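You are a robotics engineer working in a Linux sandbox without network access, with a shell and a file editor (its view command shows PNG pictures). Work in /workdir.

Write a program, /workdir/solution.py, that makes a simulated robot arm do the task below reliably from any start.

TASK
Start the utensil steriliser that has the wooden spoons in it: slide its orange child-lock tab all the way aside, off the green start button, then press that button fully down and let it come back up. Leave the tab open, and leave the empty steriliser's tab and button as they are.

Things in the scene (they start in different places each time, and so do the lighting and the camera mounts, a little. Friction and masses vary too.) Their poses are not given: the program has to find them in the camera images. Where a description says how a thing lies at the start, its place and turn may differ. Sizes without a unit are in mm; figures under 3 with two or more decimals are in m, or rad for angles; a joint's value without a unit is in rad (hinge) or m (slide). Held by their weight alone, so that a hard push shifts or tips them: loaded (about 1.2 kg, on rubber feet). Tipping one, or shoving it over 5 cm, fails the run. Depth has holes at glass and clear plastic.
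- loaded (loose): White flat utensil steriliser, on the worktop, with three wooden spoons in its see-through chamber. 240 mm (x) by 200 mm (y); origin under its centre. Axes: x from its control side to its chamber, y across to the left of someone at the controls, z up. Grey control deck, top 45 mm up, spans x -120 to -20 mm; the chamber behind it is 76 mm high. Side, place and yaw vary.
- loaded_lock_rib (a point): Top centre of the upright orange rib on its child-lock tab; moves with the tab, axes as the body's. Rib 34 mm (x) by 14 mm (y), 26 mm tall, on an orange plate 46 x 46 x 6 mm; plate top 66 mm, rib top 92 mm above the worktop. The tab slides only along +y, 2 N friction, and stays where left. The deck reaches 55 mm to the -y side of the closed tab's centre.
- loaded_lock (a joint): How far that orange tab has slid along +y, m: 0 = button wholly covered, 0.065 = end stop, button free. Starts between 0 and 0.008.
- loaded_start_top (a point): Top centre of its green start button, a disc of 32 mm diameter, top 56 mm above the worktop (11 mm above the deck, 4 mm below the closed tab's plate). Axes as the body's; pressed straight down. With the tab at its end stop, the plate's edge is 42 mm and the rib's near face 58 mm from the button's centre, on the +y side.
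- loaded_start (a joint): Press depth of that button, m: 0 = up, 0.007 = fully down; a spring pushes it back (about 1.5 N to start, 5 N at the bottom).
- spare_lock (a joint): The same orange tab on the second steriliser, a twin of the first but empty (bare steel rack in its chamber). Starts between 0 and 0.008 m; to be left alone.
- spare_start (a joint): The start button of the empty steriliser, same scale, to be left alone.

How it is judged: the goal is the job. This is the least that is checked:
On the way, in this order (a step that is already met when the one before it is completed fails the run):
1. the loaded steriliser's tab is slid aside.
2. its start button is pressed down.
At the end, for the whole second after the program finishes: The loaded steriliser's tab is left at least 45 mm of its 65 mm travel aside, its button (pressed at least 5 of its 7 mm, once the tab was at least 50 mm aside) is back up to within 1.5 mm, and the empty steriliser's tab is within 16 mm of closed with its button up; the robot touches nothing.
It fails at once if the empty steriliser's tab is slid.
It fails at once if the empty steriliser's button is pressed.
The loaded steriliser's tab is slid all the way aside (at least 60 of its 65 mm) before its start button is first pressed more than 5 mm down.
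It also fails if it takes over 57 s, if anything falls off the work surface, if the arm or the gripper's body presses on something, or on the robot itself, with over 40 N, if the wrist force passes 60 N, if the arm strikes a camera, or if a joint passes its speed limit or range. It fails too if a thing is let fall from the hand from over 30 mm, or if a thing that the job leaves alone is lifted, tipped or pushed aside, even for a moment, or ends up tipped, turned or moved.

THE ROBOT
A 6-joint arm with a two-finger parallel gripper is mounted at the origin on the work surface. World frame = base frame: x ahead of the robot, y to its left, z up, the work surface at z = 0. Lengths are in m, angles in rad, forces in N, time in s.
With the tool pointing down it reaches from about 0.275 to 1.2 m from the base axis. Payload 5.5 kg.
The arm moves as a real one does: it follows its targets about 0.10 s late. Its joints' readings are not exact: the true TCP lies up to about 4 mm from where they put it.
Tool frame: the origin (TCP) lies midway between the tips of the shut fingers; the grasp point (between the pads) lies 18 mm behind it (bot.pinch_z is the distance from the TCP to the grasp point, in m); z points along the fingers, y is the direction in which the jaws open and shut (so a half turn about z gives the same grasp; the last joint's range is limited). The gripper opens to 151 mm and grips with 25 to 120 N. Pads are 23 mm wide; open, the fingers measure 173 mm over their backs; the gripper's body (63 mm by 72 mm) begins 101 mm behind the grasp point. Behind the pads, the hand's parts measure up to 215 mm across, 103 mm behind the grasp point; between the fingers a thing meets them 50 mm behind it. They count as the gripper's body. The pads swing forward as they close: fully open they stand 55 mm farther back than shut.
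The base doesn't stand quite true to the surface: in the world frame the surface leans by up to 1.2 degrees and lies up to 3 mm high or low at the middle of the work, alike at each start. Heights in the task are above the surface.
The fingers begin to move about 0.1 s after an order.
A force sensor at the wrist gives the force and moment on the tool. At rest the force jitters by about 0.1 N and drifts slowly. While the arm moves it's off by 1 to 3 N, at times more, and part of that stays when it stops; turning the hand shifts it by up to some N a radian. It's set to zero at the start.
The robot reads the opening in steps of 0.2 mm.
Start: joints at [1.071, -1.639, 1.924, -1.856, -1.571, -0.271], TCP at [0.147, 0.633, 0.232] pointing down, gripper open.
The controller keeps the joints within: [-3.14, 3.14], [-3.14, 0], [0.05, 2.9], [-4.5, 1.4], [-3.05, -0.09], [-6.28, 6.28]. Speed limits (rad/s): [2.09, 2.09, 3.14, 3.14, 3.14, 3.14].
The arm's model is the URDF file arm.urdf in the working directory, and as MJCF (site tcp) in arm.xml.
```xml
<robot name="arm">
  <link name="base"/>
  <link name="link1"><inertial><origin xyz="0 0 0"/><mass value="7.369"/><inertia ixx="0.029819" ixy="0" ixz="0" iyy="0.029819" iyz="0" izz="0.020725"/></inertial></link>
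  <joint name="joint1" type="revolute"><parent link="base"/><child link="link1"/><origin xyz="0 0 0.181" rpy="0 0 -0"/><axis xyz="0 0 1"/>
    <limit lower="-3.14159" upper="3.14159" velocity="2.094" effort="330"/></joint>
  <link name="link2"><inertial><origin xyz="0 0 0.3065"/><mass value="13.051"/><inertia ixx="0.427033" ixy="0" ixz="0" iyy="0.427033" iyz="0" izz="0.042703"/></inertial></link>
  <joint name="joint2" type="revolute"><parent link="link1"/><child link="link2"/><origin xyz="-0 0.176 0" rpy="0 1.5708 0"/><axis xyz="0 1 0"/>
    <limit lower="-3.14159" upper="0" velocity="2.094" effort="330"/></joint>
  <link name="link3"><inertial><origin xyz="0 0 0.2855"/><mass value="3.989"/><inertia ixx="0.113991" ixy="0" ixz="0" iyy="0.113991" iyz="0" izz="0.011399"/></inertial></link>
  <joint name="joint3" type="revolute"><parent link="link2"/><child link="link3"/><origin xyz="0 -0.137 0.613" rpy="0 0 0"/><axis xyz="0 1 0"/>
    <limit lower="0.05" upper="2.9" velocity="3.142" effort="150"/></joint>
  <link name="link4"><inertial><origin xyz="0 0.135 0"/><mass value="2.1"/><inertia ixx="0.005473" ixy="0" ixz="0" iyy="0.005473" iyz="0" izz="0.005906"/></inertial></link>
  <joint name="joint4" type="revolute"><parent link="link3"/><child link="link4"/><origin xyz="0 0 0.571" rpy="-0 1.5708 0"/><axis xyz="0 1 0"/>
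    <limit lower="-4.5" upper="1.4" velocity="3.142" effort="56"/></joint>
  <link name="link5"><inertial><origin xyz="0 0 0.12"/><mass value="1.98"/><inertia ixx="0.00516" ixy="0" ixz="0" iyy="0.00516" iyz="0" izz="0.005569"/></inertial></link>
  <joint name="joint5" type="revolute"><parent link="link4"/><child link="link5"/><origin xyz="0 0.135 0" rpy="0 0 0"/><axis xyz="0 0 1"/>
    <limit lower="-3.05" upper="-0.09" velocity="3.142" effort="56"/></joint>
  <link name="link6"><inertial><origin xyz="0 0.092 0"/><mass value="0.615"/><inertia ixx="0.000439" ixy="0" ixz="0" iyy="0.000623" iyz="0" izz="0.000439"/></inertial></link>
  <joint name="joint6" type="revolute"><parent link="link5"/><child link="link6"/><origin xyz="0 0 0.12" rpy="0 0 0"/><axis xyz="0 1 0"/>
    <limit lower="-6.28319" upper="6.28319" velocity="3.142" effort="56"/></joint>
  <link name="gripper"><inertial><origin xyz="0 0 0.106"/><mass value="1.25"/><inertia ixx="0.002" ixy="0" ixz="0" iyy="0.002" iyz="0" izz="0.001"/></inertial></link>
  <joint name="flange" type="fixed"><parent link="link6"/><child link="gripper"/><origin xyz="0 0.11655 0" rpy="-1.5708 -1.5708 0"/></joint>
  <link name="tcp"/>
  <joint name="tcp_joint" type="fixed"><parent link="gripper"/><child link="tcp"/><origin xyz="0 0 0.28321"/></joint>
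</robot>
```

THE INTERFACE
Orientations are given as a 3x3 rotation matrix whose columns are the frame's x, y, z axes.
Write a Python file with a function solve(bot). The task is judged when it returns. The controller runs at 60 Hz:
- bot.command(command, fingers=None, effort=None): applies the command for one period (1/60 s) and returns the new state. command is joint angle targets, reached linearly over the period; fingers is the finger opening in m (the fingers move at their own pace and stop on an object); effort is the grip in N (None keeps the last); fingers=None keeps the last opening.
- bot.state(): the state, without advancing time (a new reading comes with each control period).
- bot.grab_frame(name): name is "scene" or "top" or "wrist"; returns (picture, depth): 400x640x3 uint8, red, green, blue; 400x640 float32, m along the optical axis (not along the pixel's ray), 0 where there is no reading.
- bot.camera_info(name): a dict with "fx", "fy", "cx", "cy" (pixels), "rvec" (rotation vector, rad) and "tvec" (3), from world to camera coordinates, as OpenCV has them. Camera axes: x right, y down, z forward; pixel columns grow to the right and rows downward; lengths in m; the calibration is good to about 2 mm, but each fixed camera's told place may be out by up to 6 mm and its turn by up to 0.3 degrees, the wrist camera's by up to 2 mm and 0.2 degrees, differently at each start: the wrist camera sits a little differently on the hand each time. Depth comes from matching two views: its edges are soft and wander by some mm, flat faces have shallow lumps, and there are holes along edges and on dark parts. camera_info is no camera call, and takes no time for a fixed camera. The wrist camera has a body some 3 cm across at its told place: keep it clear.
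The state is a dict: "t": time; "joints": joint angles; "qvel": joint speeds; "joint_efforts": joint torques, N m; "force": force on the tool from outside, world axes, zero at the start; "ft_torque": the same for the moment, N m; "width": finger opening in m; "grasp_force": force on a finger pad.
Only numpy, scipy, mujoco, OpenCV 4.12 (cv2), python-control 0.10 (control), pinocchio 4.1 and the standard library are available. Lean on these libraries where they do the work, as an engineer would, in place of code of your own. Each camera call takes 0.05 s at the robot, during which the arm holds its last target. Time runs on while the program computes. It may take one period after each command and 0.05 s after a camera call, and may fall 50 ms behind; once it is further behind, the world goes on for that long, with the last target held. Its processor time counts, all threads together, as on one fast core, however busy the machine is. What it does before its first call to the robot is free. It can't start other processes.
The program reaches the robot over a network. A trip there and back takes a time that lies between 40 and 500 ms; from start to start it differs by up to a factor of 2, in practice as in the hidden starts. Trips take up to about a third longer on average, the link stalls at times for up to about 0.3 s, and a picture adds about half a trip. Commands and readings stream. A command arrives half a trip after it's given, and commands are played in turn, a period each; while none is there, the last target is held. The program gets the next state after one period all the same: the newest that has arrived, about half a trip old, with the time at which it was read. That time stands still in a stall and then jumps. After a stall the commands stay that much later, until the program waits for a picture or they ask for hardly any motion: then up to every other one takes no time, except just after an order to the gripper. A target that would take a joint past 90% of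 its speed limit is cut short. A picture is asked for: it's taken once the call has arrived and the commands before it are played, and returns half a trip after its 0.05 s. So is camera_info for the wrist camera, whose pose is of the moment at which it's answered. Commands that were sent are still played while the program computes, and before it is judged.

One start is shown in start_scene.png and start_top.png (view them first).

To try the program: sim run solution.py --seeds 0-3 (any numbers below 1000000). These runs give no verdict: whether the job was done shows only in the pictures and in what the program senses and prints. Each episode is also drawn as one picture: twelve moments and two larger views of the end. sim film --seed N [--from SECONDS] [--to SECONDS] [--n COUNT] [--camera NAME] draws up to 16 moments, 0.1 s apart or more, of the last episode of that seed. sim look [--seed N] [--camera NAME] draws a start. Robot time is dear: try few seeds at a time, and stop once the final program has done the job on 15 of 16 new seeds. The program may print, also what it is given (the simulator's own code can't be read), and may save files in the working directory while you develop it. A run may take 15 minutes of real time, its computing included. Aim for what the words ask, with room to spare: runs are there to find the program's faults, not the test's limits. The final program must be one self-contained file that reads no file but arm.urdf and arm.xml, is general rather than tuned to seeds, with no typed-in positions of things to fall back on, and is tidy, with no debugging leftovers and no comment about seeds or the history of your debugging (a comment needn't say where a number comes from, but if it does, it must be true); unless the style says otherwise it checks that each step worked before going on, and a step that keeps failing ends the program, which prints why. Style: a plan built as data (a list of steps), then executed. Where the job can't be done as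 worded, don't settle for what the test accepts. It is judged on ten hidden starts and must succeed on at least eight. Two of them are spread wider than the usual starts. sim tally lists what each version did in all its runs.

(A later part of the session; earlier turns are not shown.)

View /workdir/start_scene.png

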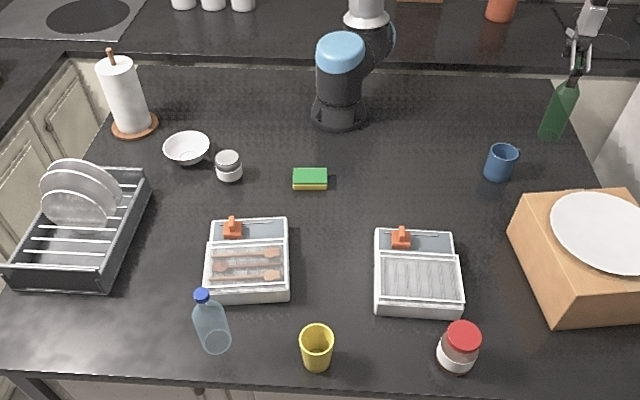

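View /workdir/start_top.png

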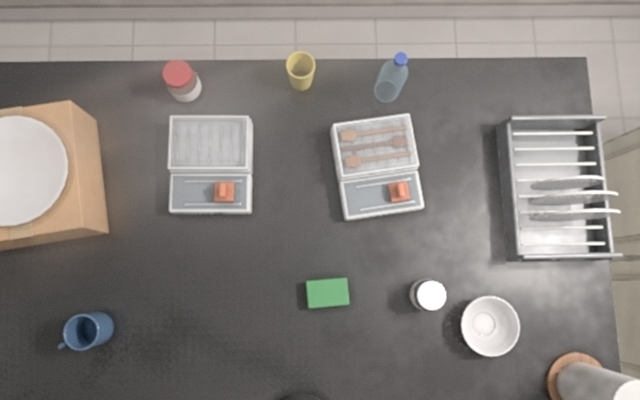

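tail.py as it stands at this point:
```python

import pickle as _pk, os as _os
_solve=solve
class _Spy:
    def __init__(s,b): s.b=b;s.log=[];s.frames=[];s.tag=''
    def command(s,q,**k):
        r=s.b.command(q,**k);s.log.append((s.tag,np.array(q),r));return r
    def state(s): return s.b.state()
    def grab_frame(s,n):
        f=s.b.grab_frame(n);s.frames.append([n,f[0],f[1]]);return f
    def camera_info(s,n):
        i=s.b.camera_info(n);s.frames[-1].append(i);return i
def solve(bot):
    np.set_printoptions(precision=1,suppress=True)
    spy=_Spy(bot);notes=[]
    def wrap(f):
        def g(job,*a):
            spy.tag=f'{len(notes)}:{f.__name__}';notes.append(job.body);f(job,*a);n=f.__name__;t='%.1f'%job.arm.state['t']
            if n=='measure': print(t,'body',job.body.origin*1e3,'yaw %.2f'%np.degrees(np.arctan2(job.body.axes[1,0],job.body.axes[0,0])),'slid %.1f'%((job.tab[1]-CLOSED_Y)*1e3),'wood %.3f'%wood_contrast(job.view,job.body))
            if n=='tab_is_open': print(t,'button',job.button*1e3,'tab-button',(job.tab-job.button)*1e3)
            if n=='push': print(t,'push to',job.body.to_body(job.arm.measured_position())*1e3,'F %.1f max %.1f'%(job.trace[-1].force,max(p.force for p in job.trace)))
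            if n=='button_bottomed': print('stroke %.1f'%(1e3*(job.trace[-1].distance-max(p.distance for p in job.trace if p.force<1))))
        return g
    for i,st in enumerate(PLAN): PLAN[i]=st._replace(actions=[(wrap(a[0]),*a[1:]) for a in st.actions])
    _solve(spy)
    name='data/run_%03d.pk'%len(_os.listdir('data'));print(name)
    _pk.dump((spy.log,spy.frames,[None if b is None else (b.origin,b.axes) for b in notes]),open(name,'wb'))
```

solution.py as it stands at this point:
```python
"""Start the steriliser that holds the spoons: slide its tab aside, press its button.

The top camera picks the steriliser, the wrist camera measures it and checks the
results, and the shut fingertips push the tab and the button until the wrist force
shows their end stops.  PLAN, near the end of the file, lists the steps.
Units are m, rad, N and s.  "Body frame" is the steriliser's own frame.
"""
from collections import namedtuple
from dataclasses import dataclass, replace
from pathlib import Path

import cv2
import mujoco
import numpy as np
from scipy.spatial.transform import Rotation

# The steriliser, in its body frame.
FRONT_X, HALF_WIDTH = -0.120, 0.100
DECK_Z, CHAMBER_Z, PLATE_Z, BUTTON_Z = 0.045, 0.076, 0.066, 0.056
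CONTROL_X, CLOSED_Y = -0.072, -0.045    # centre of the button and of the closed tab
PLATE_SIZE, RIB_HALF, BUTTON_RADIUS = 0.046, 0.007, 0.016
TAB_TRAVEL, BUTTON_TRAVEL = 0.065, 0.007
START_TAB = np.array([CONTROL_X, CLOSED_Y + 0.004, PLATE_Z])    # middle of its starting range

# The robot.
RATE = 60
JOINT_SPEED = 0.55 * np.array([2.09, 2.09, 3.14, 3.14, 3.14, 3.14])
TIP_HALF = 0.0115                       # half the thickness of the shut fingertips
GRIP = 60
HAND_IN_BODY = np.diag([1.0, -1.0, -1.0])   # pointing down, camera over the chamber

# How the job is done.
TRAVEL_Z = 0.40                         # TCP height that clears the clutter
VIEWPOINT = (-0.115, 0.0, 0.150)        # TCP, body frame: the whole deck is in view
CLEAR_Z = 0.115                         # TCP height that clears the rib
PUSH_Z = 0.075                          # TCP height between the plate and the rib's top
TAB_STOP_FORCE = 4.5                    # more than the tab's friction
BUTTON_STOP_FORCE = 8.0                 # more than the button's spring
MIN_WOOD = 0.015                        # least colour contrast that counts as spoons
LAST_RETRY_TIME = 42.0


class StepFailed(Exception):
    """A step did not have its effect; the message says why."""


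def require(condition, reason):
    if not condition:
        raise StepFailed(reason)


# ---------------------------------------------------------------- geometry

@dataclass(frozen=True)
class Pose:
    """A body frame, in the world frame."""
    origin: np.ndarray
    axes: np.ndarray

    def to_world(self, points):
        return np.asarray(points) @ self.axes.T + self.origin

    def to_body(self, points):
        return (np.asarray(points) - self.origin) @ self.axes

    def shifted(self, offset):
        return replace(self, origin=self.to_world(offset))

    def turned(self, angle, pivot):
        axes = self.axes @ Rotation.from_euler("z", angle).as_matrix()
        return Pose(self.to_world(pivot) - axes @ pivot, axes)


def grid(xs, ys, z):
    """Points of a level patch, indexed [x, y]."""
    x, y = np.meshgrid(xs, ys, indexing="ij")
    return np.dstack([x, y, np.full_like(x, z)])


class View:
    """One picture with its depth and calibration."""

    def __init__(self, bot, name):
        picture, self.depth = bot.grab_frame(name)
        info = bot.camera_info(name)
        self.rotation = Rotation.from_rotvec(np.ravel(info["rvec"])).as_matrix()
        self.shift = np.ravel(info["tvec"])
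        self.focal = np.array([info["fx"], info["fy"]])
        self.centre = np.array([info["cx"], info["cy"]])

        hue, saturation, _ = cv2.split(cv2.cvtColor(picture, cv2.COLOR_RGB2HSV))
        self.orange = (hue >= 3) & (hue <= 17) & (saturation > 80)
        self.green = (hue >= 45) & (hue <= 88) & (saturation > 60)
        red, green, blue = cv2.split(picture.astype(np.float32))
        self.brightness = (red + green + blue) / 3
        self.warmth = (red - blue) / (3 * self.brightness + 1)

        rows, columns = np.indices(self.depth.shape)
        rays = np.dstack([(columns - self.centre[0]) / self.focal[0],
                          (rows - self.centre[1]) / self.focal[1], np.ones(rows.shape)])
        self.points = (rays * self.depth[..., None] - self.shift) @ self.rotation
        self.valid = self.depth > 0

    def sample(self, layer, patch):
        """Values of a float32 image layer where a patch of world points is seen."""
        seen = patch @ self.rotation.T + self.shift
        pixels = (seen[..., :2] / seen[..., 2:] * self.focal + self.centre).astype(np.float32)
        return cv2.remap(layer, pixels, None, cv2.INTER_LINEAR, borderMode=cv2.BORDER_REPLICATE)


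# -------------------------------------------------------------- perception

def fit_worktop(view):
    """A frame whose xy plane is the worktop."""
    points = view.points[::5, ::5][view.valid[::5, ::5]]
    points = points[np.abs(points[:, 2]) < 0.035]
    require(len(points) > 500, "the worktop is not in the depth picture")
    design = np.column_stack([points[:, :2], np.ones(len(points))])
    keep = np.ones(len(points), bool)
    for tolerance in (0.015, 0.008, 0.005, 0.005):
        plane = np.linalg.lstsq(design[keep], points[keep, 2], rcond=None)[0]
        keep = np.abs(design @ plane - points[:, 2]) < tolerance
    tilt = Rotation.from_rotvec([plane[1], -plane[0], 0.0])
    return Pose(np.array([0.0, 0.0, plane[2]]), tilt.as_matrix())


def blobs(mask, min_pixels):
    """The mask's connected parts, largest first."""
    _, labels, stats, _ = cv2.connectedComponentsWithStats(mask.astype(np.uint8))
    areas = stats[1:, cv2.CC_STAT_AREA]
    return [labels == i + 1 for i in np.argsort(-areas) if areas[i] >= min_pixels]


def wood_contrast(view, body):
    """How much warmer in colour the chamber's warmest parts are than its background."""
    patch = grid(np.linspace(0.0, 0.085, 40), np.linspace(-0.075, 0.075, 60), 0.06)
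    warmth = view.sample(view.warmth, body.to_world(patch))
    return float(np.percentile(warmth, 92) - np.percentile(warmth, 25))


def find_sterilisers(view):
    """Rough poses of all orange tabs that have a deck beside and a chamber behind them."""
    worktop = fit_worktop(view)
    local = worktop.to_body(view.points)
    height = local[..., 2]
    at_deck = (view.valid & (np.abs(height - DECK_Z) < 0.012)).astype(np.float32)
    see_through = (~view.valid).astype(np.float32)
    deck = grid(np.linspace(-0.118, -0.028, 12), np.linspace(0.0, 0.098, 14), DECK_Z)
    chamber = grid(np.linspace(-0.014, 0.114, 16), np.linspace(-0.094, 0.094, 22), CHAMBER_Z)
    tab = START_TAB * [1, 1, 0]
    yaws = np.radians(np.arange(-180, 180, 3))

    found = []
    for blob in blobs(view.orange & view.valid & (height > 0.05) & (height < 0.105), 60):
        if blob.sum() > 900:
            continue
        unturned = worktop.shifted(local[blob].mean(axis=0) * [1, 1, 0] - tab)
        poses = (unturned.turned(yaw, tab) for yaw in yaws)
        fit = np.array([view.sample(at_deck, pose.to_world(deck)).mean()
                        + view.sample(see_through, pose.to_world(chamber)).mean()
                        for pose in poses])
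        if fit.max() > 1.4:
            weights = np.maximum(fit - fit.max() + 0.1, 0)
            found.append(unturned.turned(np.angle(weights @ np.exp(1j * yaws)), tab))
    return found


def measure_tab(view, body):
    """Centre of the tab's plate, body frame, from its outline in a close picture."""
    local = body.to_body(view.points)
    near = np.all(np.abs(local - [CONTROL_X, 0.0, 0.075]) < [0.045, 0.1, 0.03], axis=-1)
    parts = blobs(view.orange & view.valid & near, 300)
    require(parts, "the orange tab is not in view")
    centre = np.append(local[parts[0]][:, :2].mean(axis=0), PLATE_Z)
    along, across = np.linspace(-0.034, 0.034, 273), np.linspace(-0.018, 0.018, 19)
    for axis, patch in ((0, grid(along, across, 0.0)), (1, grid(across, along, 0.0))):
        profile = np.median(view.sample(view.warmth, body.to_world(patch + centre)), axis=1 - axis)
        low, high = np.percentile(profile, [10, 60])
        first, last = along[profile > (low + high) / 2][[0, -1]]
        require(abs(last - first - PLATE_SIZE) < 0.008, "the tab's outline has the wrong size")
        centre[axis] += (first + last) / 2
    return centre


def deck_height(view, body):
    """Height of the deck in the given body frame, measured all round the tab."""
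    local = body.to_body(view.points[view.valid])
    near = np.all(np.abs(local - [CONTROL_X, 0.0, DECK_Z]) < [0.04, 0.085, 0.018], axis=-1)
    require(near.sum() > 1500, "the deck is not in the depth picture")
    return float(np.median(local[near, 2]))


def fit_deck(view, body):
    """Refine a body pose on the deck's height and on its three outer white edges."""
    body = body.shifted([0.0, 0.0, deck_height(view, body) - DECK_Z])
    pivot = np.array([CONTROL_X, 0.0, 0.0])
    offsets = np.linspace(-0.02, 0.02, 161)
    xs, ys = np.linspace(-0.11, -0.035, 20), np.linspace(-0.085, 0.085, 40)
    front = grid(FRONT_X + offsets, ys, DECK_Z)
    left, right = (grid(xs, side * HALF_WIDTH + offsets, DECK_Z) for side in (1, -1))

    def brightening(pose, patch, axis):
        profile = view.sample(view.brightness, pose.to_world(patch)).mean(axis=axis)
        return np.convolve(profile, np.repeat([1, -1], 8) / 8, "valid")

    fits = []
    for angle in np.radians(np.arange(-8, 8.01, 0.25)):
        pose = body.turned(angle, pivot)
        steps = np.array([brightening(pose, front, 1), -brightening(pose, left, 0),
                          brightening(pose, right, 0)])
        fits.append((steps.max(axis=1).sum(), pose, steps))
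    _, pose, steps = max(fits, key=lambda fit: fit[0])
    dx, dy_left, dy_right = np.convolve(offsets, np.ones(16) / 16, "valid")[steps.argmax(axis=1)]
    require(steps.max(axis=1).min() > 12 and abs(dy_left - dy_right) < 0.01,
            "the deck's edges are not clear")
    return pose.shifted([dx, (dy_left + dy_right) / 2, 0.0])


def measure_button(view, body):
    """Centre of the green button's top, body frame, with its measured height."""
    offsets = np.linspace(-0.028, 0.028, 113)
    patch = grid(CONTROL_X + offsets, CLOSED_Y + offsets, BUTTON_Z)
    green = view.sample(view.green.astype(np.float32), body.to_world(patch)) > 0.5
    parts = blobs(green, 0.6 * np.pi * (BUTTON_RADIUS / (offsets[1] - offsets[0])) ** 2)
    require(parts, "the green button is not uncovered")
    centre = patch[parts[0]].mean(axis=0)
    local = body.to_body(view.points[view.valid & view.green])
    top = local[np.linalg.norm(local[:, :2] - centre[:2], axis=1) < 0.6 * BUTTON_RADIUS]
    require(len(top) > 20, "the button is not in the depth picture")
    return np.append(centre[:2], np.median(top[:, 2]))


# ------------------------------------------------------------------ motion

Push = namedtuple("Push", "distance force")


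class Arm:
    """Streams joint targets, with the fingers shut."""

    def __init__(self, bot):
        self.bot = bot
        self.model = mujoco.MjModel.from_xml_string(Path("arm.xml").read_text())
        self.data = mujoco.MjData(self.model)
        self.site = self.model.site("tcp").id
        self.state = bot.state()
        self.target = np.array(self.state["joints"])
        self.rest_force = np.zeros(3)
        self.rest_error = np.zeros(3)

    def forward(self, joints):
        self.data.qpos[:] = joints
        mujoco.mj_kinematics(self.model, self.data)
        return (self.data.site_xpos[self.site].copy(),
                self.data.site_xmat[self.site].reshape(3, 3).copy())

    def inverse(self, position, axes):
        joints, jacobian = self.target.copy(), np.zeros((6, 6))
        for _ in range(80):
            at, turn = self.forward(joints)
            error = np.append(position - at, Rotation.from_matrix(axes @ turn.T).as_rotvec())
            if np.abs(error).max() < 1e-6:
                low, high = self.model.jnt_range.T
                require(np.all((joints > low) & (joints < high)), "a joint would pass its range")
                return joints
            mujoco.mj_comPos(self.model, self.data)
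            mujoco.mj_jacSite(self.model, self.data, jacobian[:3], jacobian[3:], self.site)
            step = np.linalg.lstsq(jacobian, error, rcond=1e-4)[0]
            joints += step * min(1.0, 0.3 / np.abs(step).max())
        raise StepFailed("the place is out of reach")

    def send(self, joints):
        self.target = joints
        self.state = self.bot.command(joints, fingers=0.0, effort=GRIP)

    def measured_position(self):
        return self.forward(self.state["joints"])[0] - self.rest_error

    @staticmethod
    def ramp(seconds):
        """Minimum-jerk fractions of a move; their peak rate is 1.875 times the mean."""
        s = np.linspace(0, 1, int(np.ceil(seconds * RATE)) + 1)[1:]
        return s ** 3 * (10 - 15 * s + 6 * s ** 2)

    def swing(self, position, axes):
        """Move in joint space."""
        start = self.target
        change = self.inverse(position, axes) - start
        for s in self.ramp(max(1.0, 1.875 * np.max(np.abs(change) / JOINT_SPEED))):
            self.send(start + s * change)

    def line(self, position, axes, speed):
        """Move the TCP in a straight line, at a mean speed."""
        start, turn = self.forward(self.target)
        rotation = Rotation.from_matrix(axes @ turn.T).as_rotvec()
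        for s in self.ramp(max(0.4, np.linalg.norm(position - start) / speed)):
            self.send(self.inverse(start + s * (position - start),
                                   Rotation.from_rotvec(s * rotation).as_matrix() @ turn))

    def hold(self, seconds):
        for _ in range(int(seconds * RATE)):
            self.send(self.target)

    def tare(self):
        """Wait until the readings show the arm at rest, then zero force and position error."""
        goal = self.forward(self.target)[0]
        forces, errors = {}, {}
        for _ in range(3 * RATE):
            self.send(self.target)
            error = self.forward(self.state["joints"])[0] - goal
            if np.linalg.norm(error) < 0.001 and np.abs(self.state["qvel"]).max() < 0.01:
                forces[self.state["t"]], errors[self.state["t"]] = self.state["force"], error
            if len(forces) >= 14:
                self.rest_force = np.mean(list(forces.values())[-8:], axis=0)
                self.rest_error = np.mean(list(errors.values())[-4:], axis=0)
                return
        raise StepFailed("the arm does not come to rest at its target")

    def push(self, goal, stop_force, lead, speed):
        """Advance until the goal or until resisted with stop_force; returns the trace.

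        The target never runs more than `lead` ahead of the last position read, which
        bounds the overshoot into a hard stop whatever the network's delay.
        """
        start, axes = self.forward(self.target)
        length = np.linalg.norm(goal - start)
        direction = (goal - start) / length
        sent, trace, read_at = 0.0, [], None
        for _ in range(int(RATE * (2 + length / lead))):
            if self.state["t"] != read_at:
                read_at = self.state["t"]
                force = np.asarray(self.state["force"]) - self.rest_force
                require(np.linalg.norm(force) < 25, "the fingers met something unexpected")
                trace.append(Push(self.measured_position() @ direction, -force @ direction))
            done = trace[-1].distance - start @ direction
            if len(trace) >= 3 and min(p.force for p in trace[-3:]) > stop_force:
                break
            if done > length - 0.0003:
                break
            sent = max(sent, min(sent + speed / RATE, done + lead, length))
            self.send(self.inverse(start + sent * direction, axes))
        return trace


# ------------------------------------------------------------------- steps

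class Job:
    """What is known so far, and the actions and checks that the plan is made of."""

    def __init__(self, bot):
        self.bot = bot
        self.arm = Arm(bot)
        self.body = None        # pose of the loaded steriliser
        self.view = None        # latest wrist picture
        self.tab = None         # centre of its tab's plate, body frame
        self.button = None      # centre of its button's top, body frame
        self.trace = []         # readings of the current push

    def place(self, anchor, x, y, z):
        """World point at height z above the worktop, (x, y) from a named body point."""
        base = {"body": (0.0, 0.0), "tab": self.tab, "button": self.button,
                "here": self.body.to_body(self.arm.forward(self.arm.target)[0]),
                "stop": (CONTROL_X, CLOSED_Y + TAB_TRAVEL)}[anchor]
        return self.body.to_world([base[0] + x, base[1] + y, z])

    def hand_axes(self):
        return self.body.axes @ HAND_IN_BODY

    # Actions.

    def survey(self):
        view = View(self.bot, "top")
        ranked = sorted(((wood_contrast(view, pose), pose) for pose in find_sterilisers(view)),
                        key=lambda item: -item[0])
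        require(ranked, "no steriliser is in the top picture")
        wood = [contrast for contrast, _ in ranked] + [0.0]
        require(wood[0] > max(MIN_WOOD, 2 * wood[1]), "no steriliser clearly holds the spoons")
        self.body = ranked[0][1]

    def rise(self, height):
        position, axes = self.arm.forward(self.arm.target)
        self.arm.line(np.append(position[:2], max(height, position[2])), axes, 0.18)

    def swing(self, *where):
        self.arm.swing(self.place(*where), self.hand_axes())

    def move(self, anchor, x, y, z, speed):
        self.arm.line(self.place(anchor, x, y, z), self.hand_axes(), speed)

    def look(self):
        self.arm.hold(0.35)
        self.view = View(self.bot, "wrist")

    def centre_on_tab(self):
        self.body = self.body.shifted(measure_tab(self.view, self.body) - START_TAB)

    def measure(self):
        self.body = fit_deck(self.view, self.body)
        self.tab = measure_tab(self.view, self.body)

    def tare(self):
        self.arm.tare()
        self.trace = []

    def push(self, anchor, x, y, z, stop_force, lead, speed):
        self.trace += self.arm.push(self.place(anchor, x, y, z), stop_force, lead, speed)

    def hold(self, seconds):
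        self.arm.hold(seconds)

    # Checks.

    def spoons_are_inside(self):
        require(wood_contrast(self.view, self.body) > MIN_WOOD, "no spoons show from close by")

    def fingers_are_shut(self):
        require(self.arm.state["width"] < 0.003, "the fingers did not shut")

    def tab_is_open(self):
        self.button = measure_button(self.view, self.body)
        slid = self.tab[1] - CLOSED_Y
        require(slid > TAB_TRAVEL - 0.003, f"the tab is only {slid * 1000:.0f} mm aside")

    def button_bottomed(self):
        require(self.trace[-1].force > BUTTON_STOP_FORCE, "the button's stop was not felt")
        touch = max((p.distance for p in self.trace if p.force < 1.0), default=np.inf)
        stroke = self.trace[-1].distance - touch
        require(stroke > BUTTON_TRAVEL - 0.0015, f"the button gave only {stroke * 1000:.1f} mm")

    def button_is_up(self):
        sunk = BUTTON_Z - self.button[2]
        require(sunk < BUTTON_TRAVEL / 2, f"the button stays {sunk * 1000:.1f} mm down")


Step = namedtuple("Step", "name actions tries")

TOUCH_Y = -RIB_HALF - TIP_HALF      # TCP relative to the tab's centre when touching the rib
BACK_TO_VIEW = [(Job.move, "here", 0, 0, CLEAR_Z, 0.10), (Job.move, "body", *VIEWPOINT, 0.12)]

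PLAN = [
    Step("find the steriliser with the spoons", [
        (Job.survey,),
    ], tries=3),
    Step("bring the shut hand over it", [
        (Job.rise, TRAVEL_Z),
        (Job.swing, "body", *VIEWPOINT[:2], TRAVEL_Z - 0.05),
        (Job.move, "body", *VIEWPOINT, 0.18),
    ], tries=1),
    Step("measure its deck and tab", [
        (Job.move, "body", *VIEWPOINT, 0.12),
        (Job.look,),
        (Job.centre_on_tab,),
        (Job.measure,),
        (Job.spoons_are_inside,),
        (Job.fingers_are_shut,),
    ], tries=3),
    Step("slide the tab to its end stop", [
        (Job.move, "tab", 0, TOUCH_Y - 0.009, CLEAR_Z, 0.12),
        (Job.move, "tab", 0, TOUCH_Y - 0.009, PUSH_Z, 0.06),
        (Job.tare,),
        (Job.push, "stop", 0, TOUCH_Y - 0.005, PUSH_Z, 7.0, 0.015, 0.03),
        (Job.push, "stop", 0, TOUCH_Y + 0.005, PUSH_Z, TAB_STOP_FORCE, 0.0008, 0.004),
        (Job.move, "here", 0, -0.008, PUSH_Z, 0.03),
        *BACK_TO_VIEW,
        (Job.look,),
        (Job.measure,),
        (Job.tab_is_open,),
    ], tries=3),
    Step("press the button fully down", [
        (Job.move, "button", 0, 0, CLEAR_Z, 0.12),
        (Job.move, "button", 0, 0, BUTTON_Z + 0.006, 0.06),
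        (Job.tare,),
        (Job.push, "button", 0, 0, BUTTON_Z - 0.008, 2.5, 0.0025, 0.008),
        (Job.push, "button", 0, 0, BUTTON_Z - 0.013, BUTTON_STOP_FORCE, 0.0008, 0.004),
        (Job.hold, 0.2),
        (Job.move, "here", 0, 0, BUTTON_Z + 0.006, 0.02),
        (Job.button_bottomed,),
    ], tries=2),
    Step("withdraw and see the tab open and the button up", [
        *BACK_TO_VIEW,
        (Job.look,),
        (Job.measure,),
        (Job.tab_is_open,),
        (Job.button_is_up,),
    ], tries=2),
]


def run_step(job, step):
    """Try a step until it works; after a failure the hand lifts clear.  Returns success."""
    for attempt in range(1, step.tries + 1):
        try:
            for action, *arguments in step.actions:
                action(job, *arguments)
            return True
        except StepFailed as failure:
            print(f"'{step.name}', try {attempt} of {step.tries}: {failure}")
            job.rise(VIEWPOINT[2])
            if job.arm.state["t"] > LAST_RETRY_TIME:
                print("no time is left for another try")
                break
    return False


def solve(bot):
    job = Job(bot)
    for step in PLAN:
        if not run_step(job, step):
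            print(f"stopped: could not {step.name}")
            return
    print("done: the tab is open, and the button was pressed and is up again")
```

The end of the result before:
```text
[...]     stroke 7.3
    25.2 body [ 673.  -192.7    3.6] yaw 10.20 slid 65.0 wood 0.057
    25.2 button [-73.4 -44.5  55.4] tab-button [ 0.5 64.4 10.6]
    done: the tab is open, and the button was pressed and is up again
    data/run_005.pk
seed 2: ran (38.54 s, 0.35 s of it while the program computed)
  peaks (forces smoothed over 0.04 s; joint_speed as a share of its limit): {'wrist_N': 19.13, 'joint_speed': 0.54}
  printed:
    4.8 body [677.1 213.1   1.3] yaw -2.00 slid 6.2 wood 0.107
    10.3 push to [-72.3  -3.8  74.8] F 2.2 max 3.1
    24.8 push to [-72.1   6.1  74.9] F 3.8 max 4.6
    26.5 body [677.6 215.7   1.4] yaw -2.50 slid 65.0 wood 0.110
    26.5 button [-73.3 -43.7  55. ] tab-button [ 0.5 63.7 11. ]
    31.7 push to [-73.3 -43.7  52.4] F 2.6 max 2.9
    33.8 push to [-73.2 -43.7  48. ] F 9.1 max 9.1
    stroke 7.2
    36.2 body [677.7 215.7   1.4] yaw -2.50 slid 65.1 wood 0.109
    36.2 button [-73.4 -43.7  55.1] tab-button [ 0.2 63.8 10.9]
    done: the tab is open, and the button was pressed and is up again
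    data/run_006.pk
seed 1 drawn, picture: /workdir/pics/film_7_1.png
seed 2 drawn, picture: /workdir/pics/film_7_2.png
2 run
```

```bash
cd /workdir; cat > plot.py <<'E'
import pickle,sys,numpy as np,cv2,solution as S
class Bt:
    def state(s): return {'joints':np.zeros(6)}
A=S.Arm(Bt())
def panel(series,title,W=800,H=300):
    im=np.full((H,W,3),255,'uint8');X=np.concatenate([s[0] for s in series]);Y=np.concatenate([s[1] for s in series])
    x0,x1,y0,y1=X.min(),X.max(),Y.min()-.1,Y.max()+.1
    f=lambda x,y:np.c_[40+(x-x0)/(x1-x0)*(W-50),H-20-(y-y0)/(y1-y0)*(H-40)].astype('int32')
    for v in np.linspace(y0,y1,7): p=f(np.array([x0,x1]),np.array([v,v]));cv2.polylines(im,[p],0,(220,)*3);cv2.putText(im,'%.1f'%v,(0,p[0,1]),0,.4,(0,0,0))
    for v in np.linspace(x0,x1,11): p=f(np.array([v,v]),np.array([y0,y1]));cv2.polylines(im,[p],0,(220,)*3);cv2.putText(im,'%.1f'%v,(p[0,0]-15,H-5),0,.4,(0,0,0))
    for (x,y),c in zip(series,[(0,0,255),(0,160,0),(255,0,0),(0,0,0)]): cv2.polylines(im,[f(x,y)],0,c)
    cv2.putText(im,title,(50,14),0,.5,(0,0,0));return im
rows=[]
for fn in sys.argv[1:]:
    log,fr,notes=pickle.load(open(fn,'rb'))
    tags=np.array([int(l[0].split(':')[0]) for l in log]);names=[l[0].split(':')[1] for l in log]
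    tares=sorted({t for t,n in zip(tags,names) if n=='tare'})
    for k,t0 in enumerate((tares[0],tares[-1])):
        idx=np.where((tags>=t0)&(tags<=t0+4+k))[0];b=S.Pose(*notes[t0])
        t=np.array([log[i][2]['t'] for i in idx]);F=np.array([log[i][2]['force'] for i in idx])@b.axes
        F-=F[(tags[idx]==t0).sum()-1]
        P=b.to_body([A.forward(log[i][2]['joints'])[0] for i in idx])*1e3;C=b.to_body([A.forward(log[i][1])[0] for i in idx])*1e3
        ax=1+k;m=(P[:,1]>-12) if k==0 else P[:,2]<63
        rows.append(np.hstack([panel([(t,F[:,j]) for j in range(3)],fn+' F(t) xyz=rgb',600),panel([(P[m,ax],F[m,j]) for j in range(3)],'F(pos)',600),panel([(t[m],P[m,ax]),(t[m],C[m,ax])],'pos,cmd',600)]))
cv2.imwrite('m.png',np.vstack(rows))
E
python plot.py data/run_005.pk data/run_006.pk
```

View /workdir/m.png

View /workdir/pics/film_7_2.png

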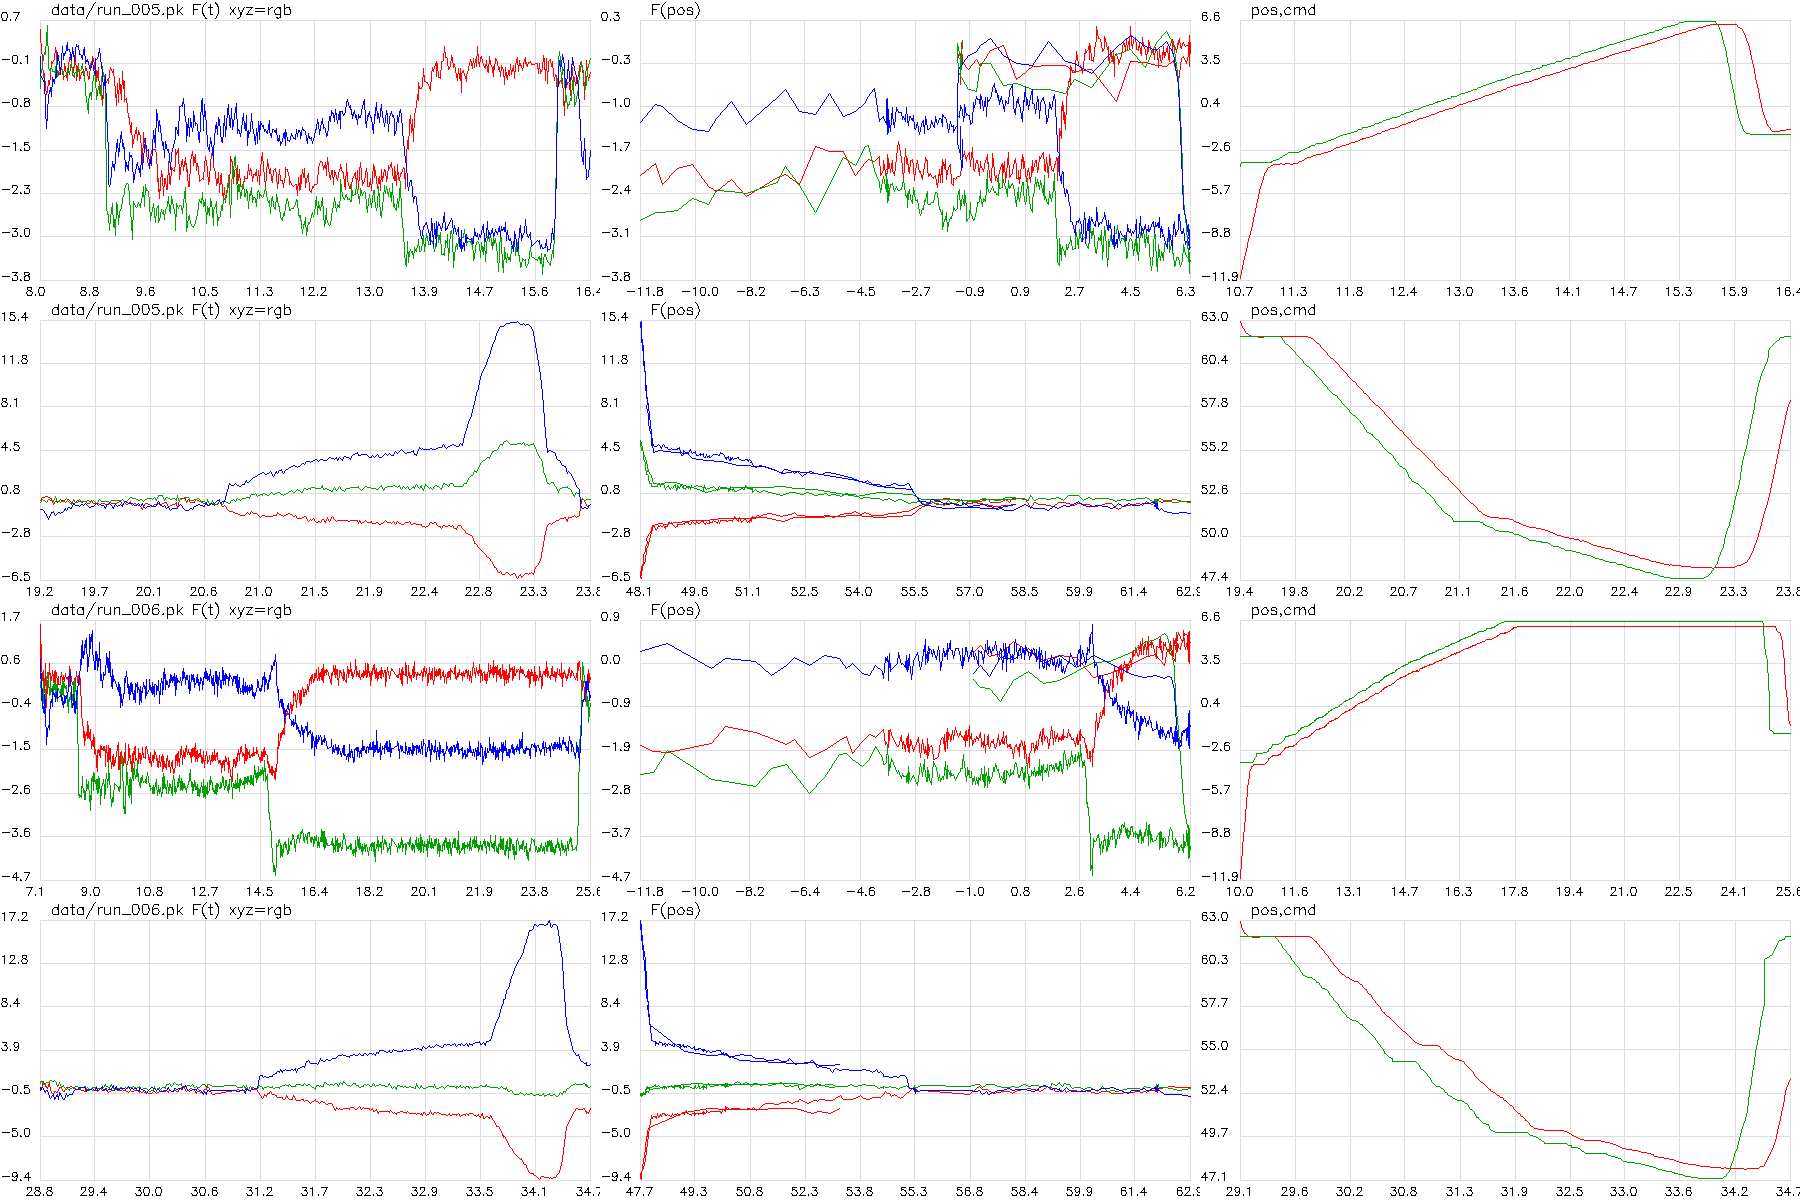

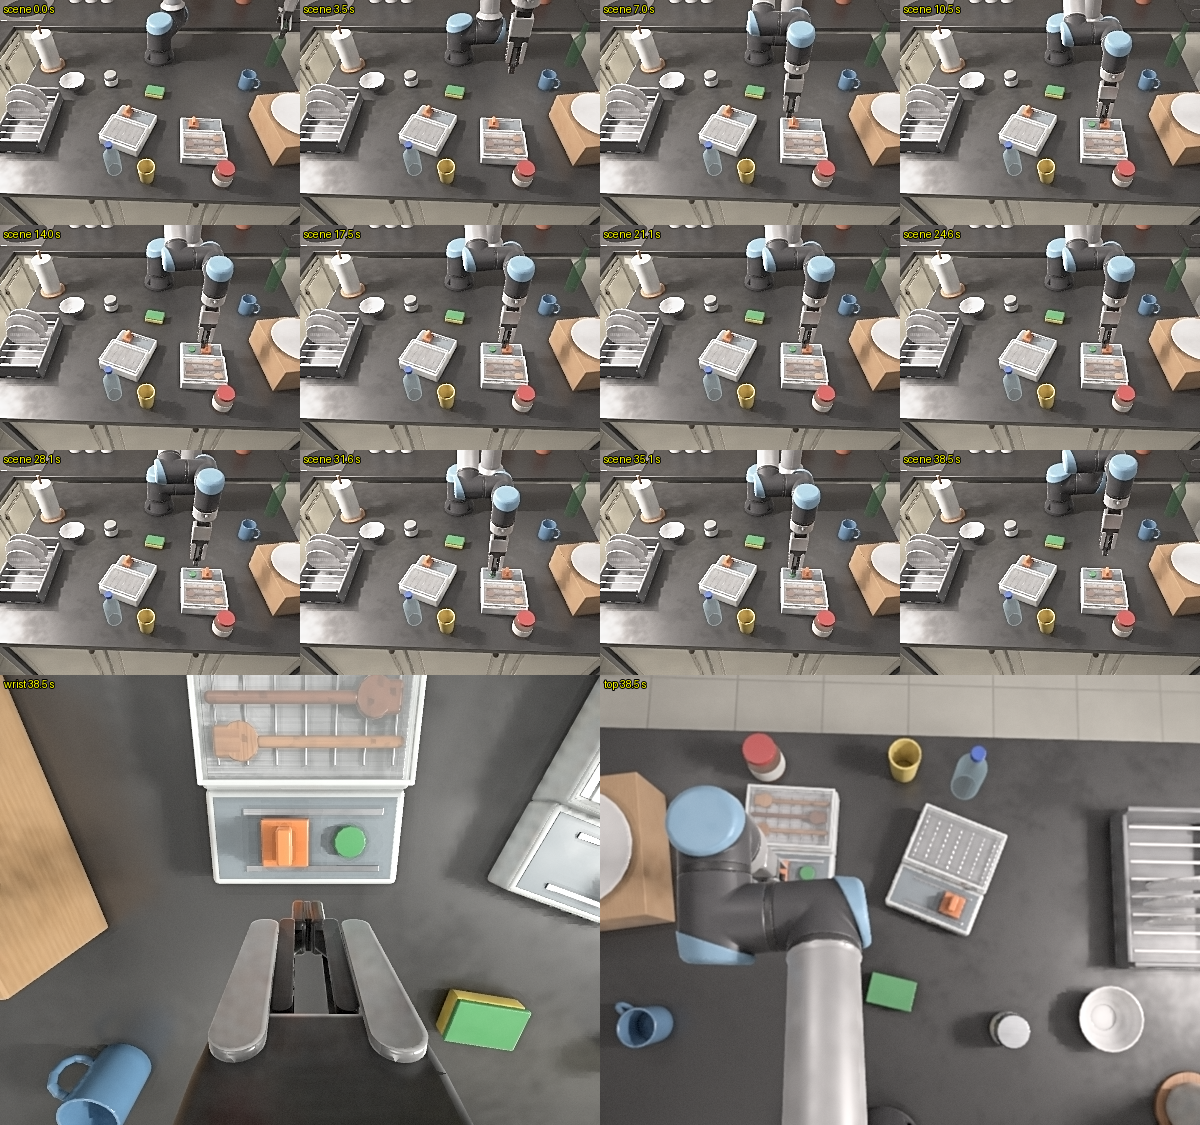

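```bash
cd /workdir; python - <<'E'
s=open('solution.py').read()
def rep(a,b):
    global s
    assert a in s,a
    s=s.replace(a,b)
rep('''PUSH_Z = 0.075                          # TCP height between the plate and the rib's top
TAB_STOP_FORCE = 4.5                    # more than the tab's friction
''','''# The steriliser slips at little more than the tab's friction.  The push on the rib
# slopes downwards, so that the fingers' friction holds the steriliser on its feet.
PUSH_START_Z, PUSH_END_Z = 0.081, 0.073
TAB_STOP_RISE = 1.0                     # rise over the sliding force that marks the stop
''')
rep("TAB_TRAVEL, BUTTON_TRAVEL = 0.065, 0.007\n","TAB_TRAVEL, BUTTON_TRAVEL = 0.065, 0.007\nTAB_FRICTION = 2.0\n")
rep('''            if done > length - 0.0003:
''','''            if sent == length and done > length - 0.001:
''')
rep('''    def hold(self, seconds):
        self.arm.hold(seconds)
''','''    def push_to_tab_stop(self, anchor, x, y, z, lead, speed):
        sliding = np.median([p.force for p in self.trace[-30:]])
        self.push(anchor, x, y, z, max(sliding, TAB_FRICTION) + TAB_STOP_RISE, lead, speed)

    def hold(self, seconds):
        self.arm.hold(seconds)
''')
rep('''TOUCH_Y - 0.009, PUSH_Z, 0.06''','''TOUCH_Y - 0.009, PUSH_START_Z, 0.06''')
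rep('''TOUCH_Y - 0.005, PUSH_Z, 7.0, 0.015, 0.03),
        (Job.push, "stop", 0, TOUCH_Y + 0.005, PUSH_Z, TAB_STOP_FORCE, 0.0008, 0.004),
        (Job.move, "here", 0, -0.008, PUSH_Z, 0.03),''','''TOUCH_Y - 0.003, PUSH_END_Z, 7.0, 0.015, 0.03),
        (Job.push_to_tab_stop, "stop", 0, TOUCH_Y + 0.005, PUSH_END_Z - 0.001, 0.0013, 0.004),
        (Job.move, "here", 0, -0.008, PUSH_END_Z, 0.03),''')
rep("BUTTON_STOP_FORCE, 0.0008, 0.004","BUTTON_STOP_FORCE, 0.001, 0.003")
rep("TAB_TRAVEL - 0.003, f","TAB_TRAVEL - 0.002, f")
open('solution.py','w').write(s)
E
sed -i "s/if n=='push':/if n.startswith('push'):/" tail.py
cat solution.py tail.py > dev.py; sim run dev.py --seeds 1,3,4,5;  python plot.py $(ls data/run* | tail -4)
```

View /workdir/m.png

```text
seed 1: ran (23.79 s, 0.35 s of it while the program computed)
  peaks (forces smoothed over 0.04 s; joint_speed as a share of its limit): {'wrist_N': 20.11, 'joint_speed': 0.55}
  printed:
    5.9 body [ 673.1 -196.5    3.3] yaw 10.70 slid 1.2 wood 0.052
    11.0 push to [-71.8  -2.5  73.4] F 1.6 max 3.0
    12.4 push to [-71.8   2.   72.9] F 4.0 max 4.0
    14.1 body [ 673.5 -196.3    3.7] yaw 10.45 slid 65.0 wood 0.057
    14.1 button [-72.9 -44.3  55.3] tab-button [ 0.1 64.3 10.7]
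    18.1 push to [-72.9 -44.3  52.9] F 2.7 max 2.8
    19.4 push to [-72.8 -44.5  48.3] F 9.7 max 9.7
    stroke 7.3
    21.8 body [ 673.3 -196.2    3.6] yaw 10.70 slid 65.1 wood 0.056
    21.8 button [-72.9 -44.2  55.3] tab-button [-0.  64.3 10.7]
    done: the tab is open, and the button was pressed and is up again
    data/run_008.pk
seed 3: ran (26.5 s, 0.35 s of it while the program computed)
  peaks (forces smoothed over 0.04 s; joint_speed as a share of its limit): {'wrist_N': 21.36, 'joint_speed': 0.55}
  printed:
    6.0 body [ 645.8 -181.1    5.5] yaw 16.62 slid 2.5 wood 0.086
    11.3 push to [-71.9  -2.3  73.3] F 1.9 max 3.1
    13.7 push to [-71.8   3.3  72.7] F 3.6 max 3.6
    15.4 body [ 645.7 -180.3    5.6] yaw 16.62 slid 65.7 wood 0.087
    15.4 button [-73.  -43.3  55.1] tab-button [ 0.7 64.  10.9]
    20.0 push to [-73.  -43.3  50.5] F 2.7 max 2.7
    21.8 push to [-72.9 -43.4  45.7] F 8.7 max 8.7
    stroke 7.3
    24.3 body [ 645.8 -180.3    5.7] yaw 16.62 slid 65.4 wood 0.086
    24.3 button [-73.  -43.2  55. ] tab-button [ 0.1 63.7 11. ]
    done: the tab is open, and the button was pressed and is up again
    data/run_009.pk
seed 4: ran (23.09 s, 0.32 s of it while the program computed)
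  peaks (forces smoothed over 0.04 s; joint_speed as a share of its limit): {'wrist_N': 24.77, 'joint_speed': 0.54}
  printed:
    4.6 body [591.4 258.8  -1.3] yaw 1.15 slid 5.2 wood 0.096
    9.8 push to [-71.9  -2.4  73.2] F 1.6 max 2.7
    11.2 push to [-71.8   2.1  72.7] F 3.5 max 3.5
    12.8 body [591.5 259.7  -1.2] yaw 1.15 slid 64.9 wood 0.098
    12.8 button [-73.6 -43.8  55. ] tab-button [ 0.7 63.8 11. ]
    17.3 push to [-73.6 -43.8  53.4] F 3.0 max 3.0
    18.6 push to [-73.5 -43.8  49.4] F 10.4 max 10.4
    stroke 7.2
    21.0 body [591.6 259.4  -1.2] yaw 0.90 slid 65.1 wood 0.098
    21.0 button [-73.6 -43.9  55. ] tab-button [ 0.6 64.  11. ]
    done: the tab is open, and the button was pressed and is up again
    data/run_007.pk
seed 5: ran (27.93 s, 0.36 s of it while the program computed)
  peaks (forces smoothed over 0.04 s; joint_speed as a share of its limit): {'wrist_N': 24.37, 'joint_speed': 0.55}
  printed:
    6.7 body [ 499.1 -270.6    3. ] yaw -1.85 slid 9.3 wood 0.092
    11.9 push to [-71.8  -2.3  73.3] F 1.9 max 3.0
    15.0 push to [-71.8   4.3  72.6] F 3.8 max 3.8
    16.7 body [ 499.5 -270.3    3.2] yaw -2.10 slid 65.4 wood 0.093
    16.7 button [-72.4 -43.2  55.4] tab-button [ 0.8 63.6 10.6]
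    21.4 push to [-72.4 -43.2  52.9] F 2.8 max 2.8
    23.2 push to [-72.3 -43.3  48.1] F 10.3 max 10.3
    stroke 7.2
    25.6 body [ 499.4 -270.4    3.2] yaw -2.10 slid 65.5 wood 0.093
    25.6 button [-72.  -43.1  55.2] tab-button [ 0.4 63.6 10.8]
    done: the tab is open, and the button was pressed and is up again
    data/run_010.pk
seed 1 drawn, picture: /workdir/pics/film_11_1.png
seed 3 drawn, picture: /workdir/pics/film_11_3.png
seed 4 drawn, picture: /workdir/pics/film_11_4.png
seed 5 drawn, picture: /workdir/pics/film_11_5.png
4 run
```

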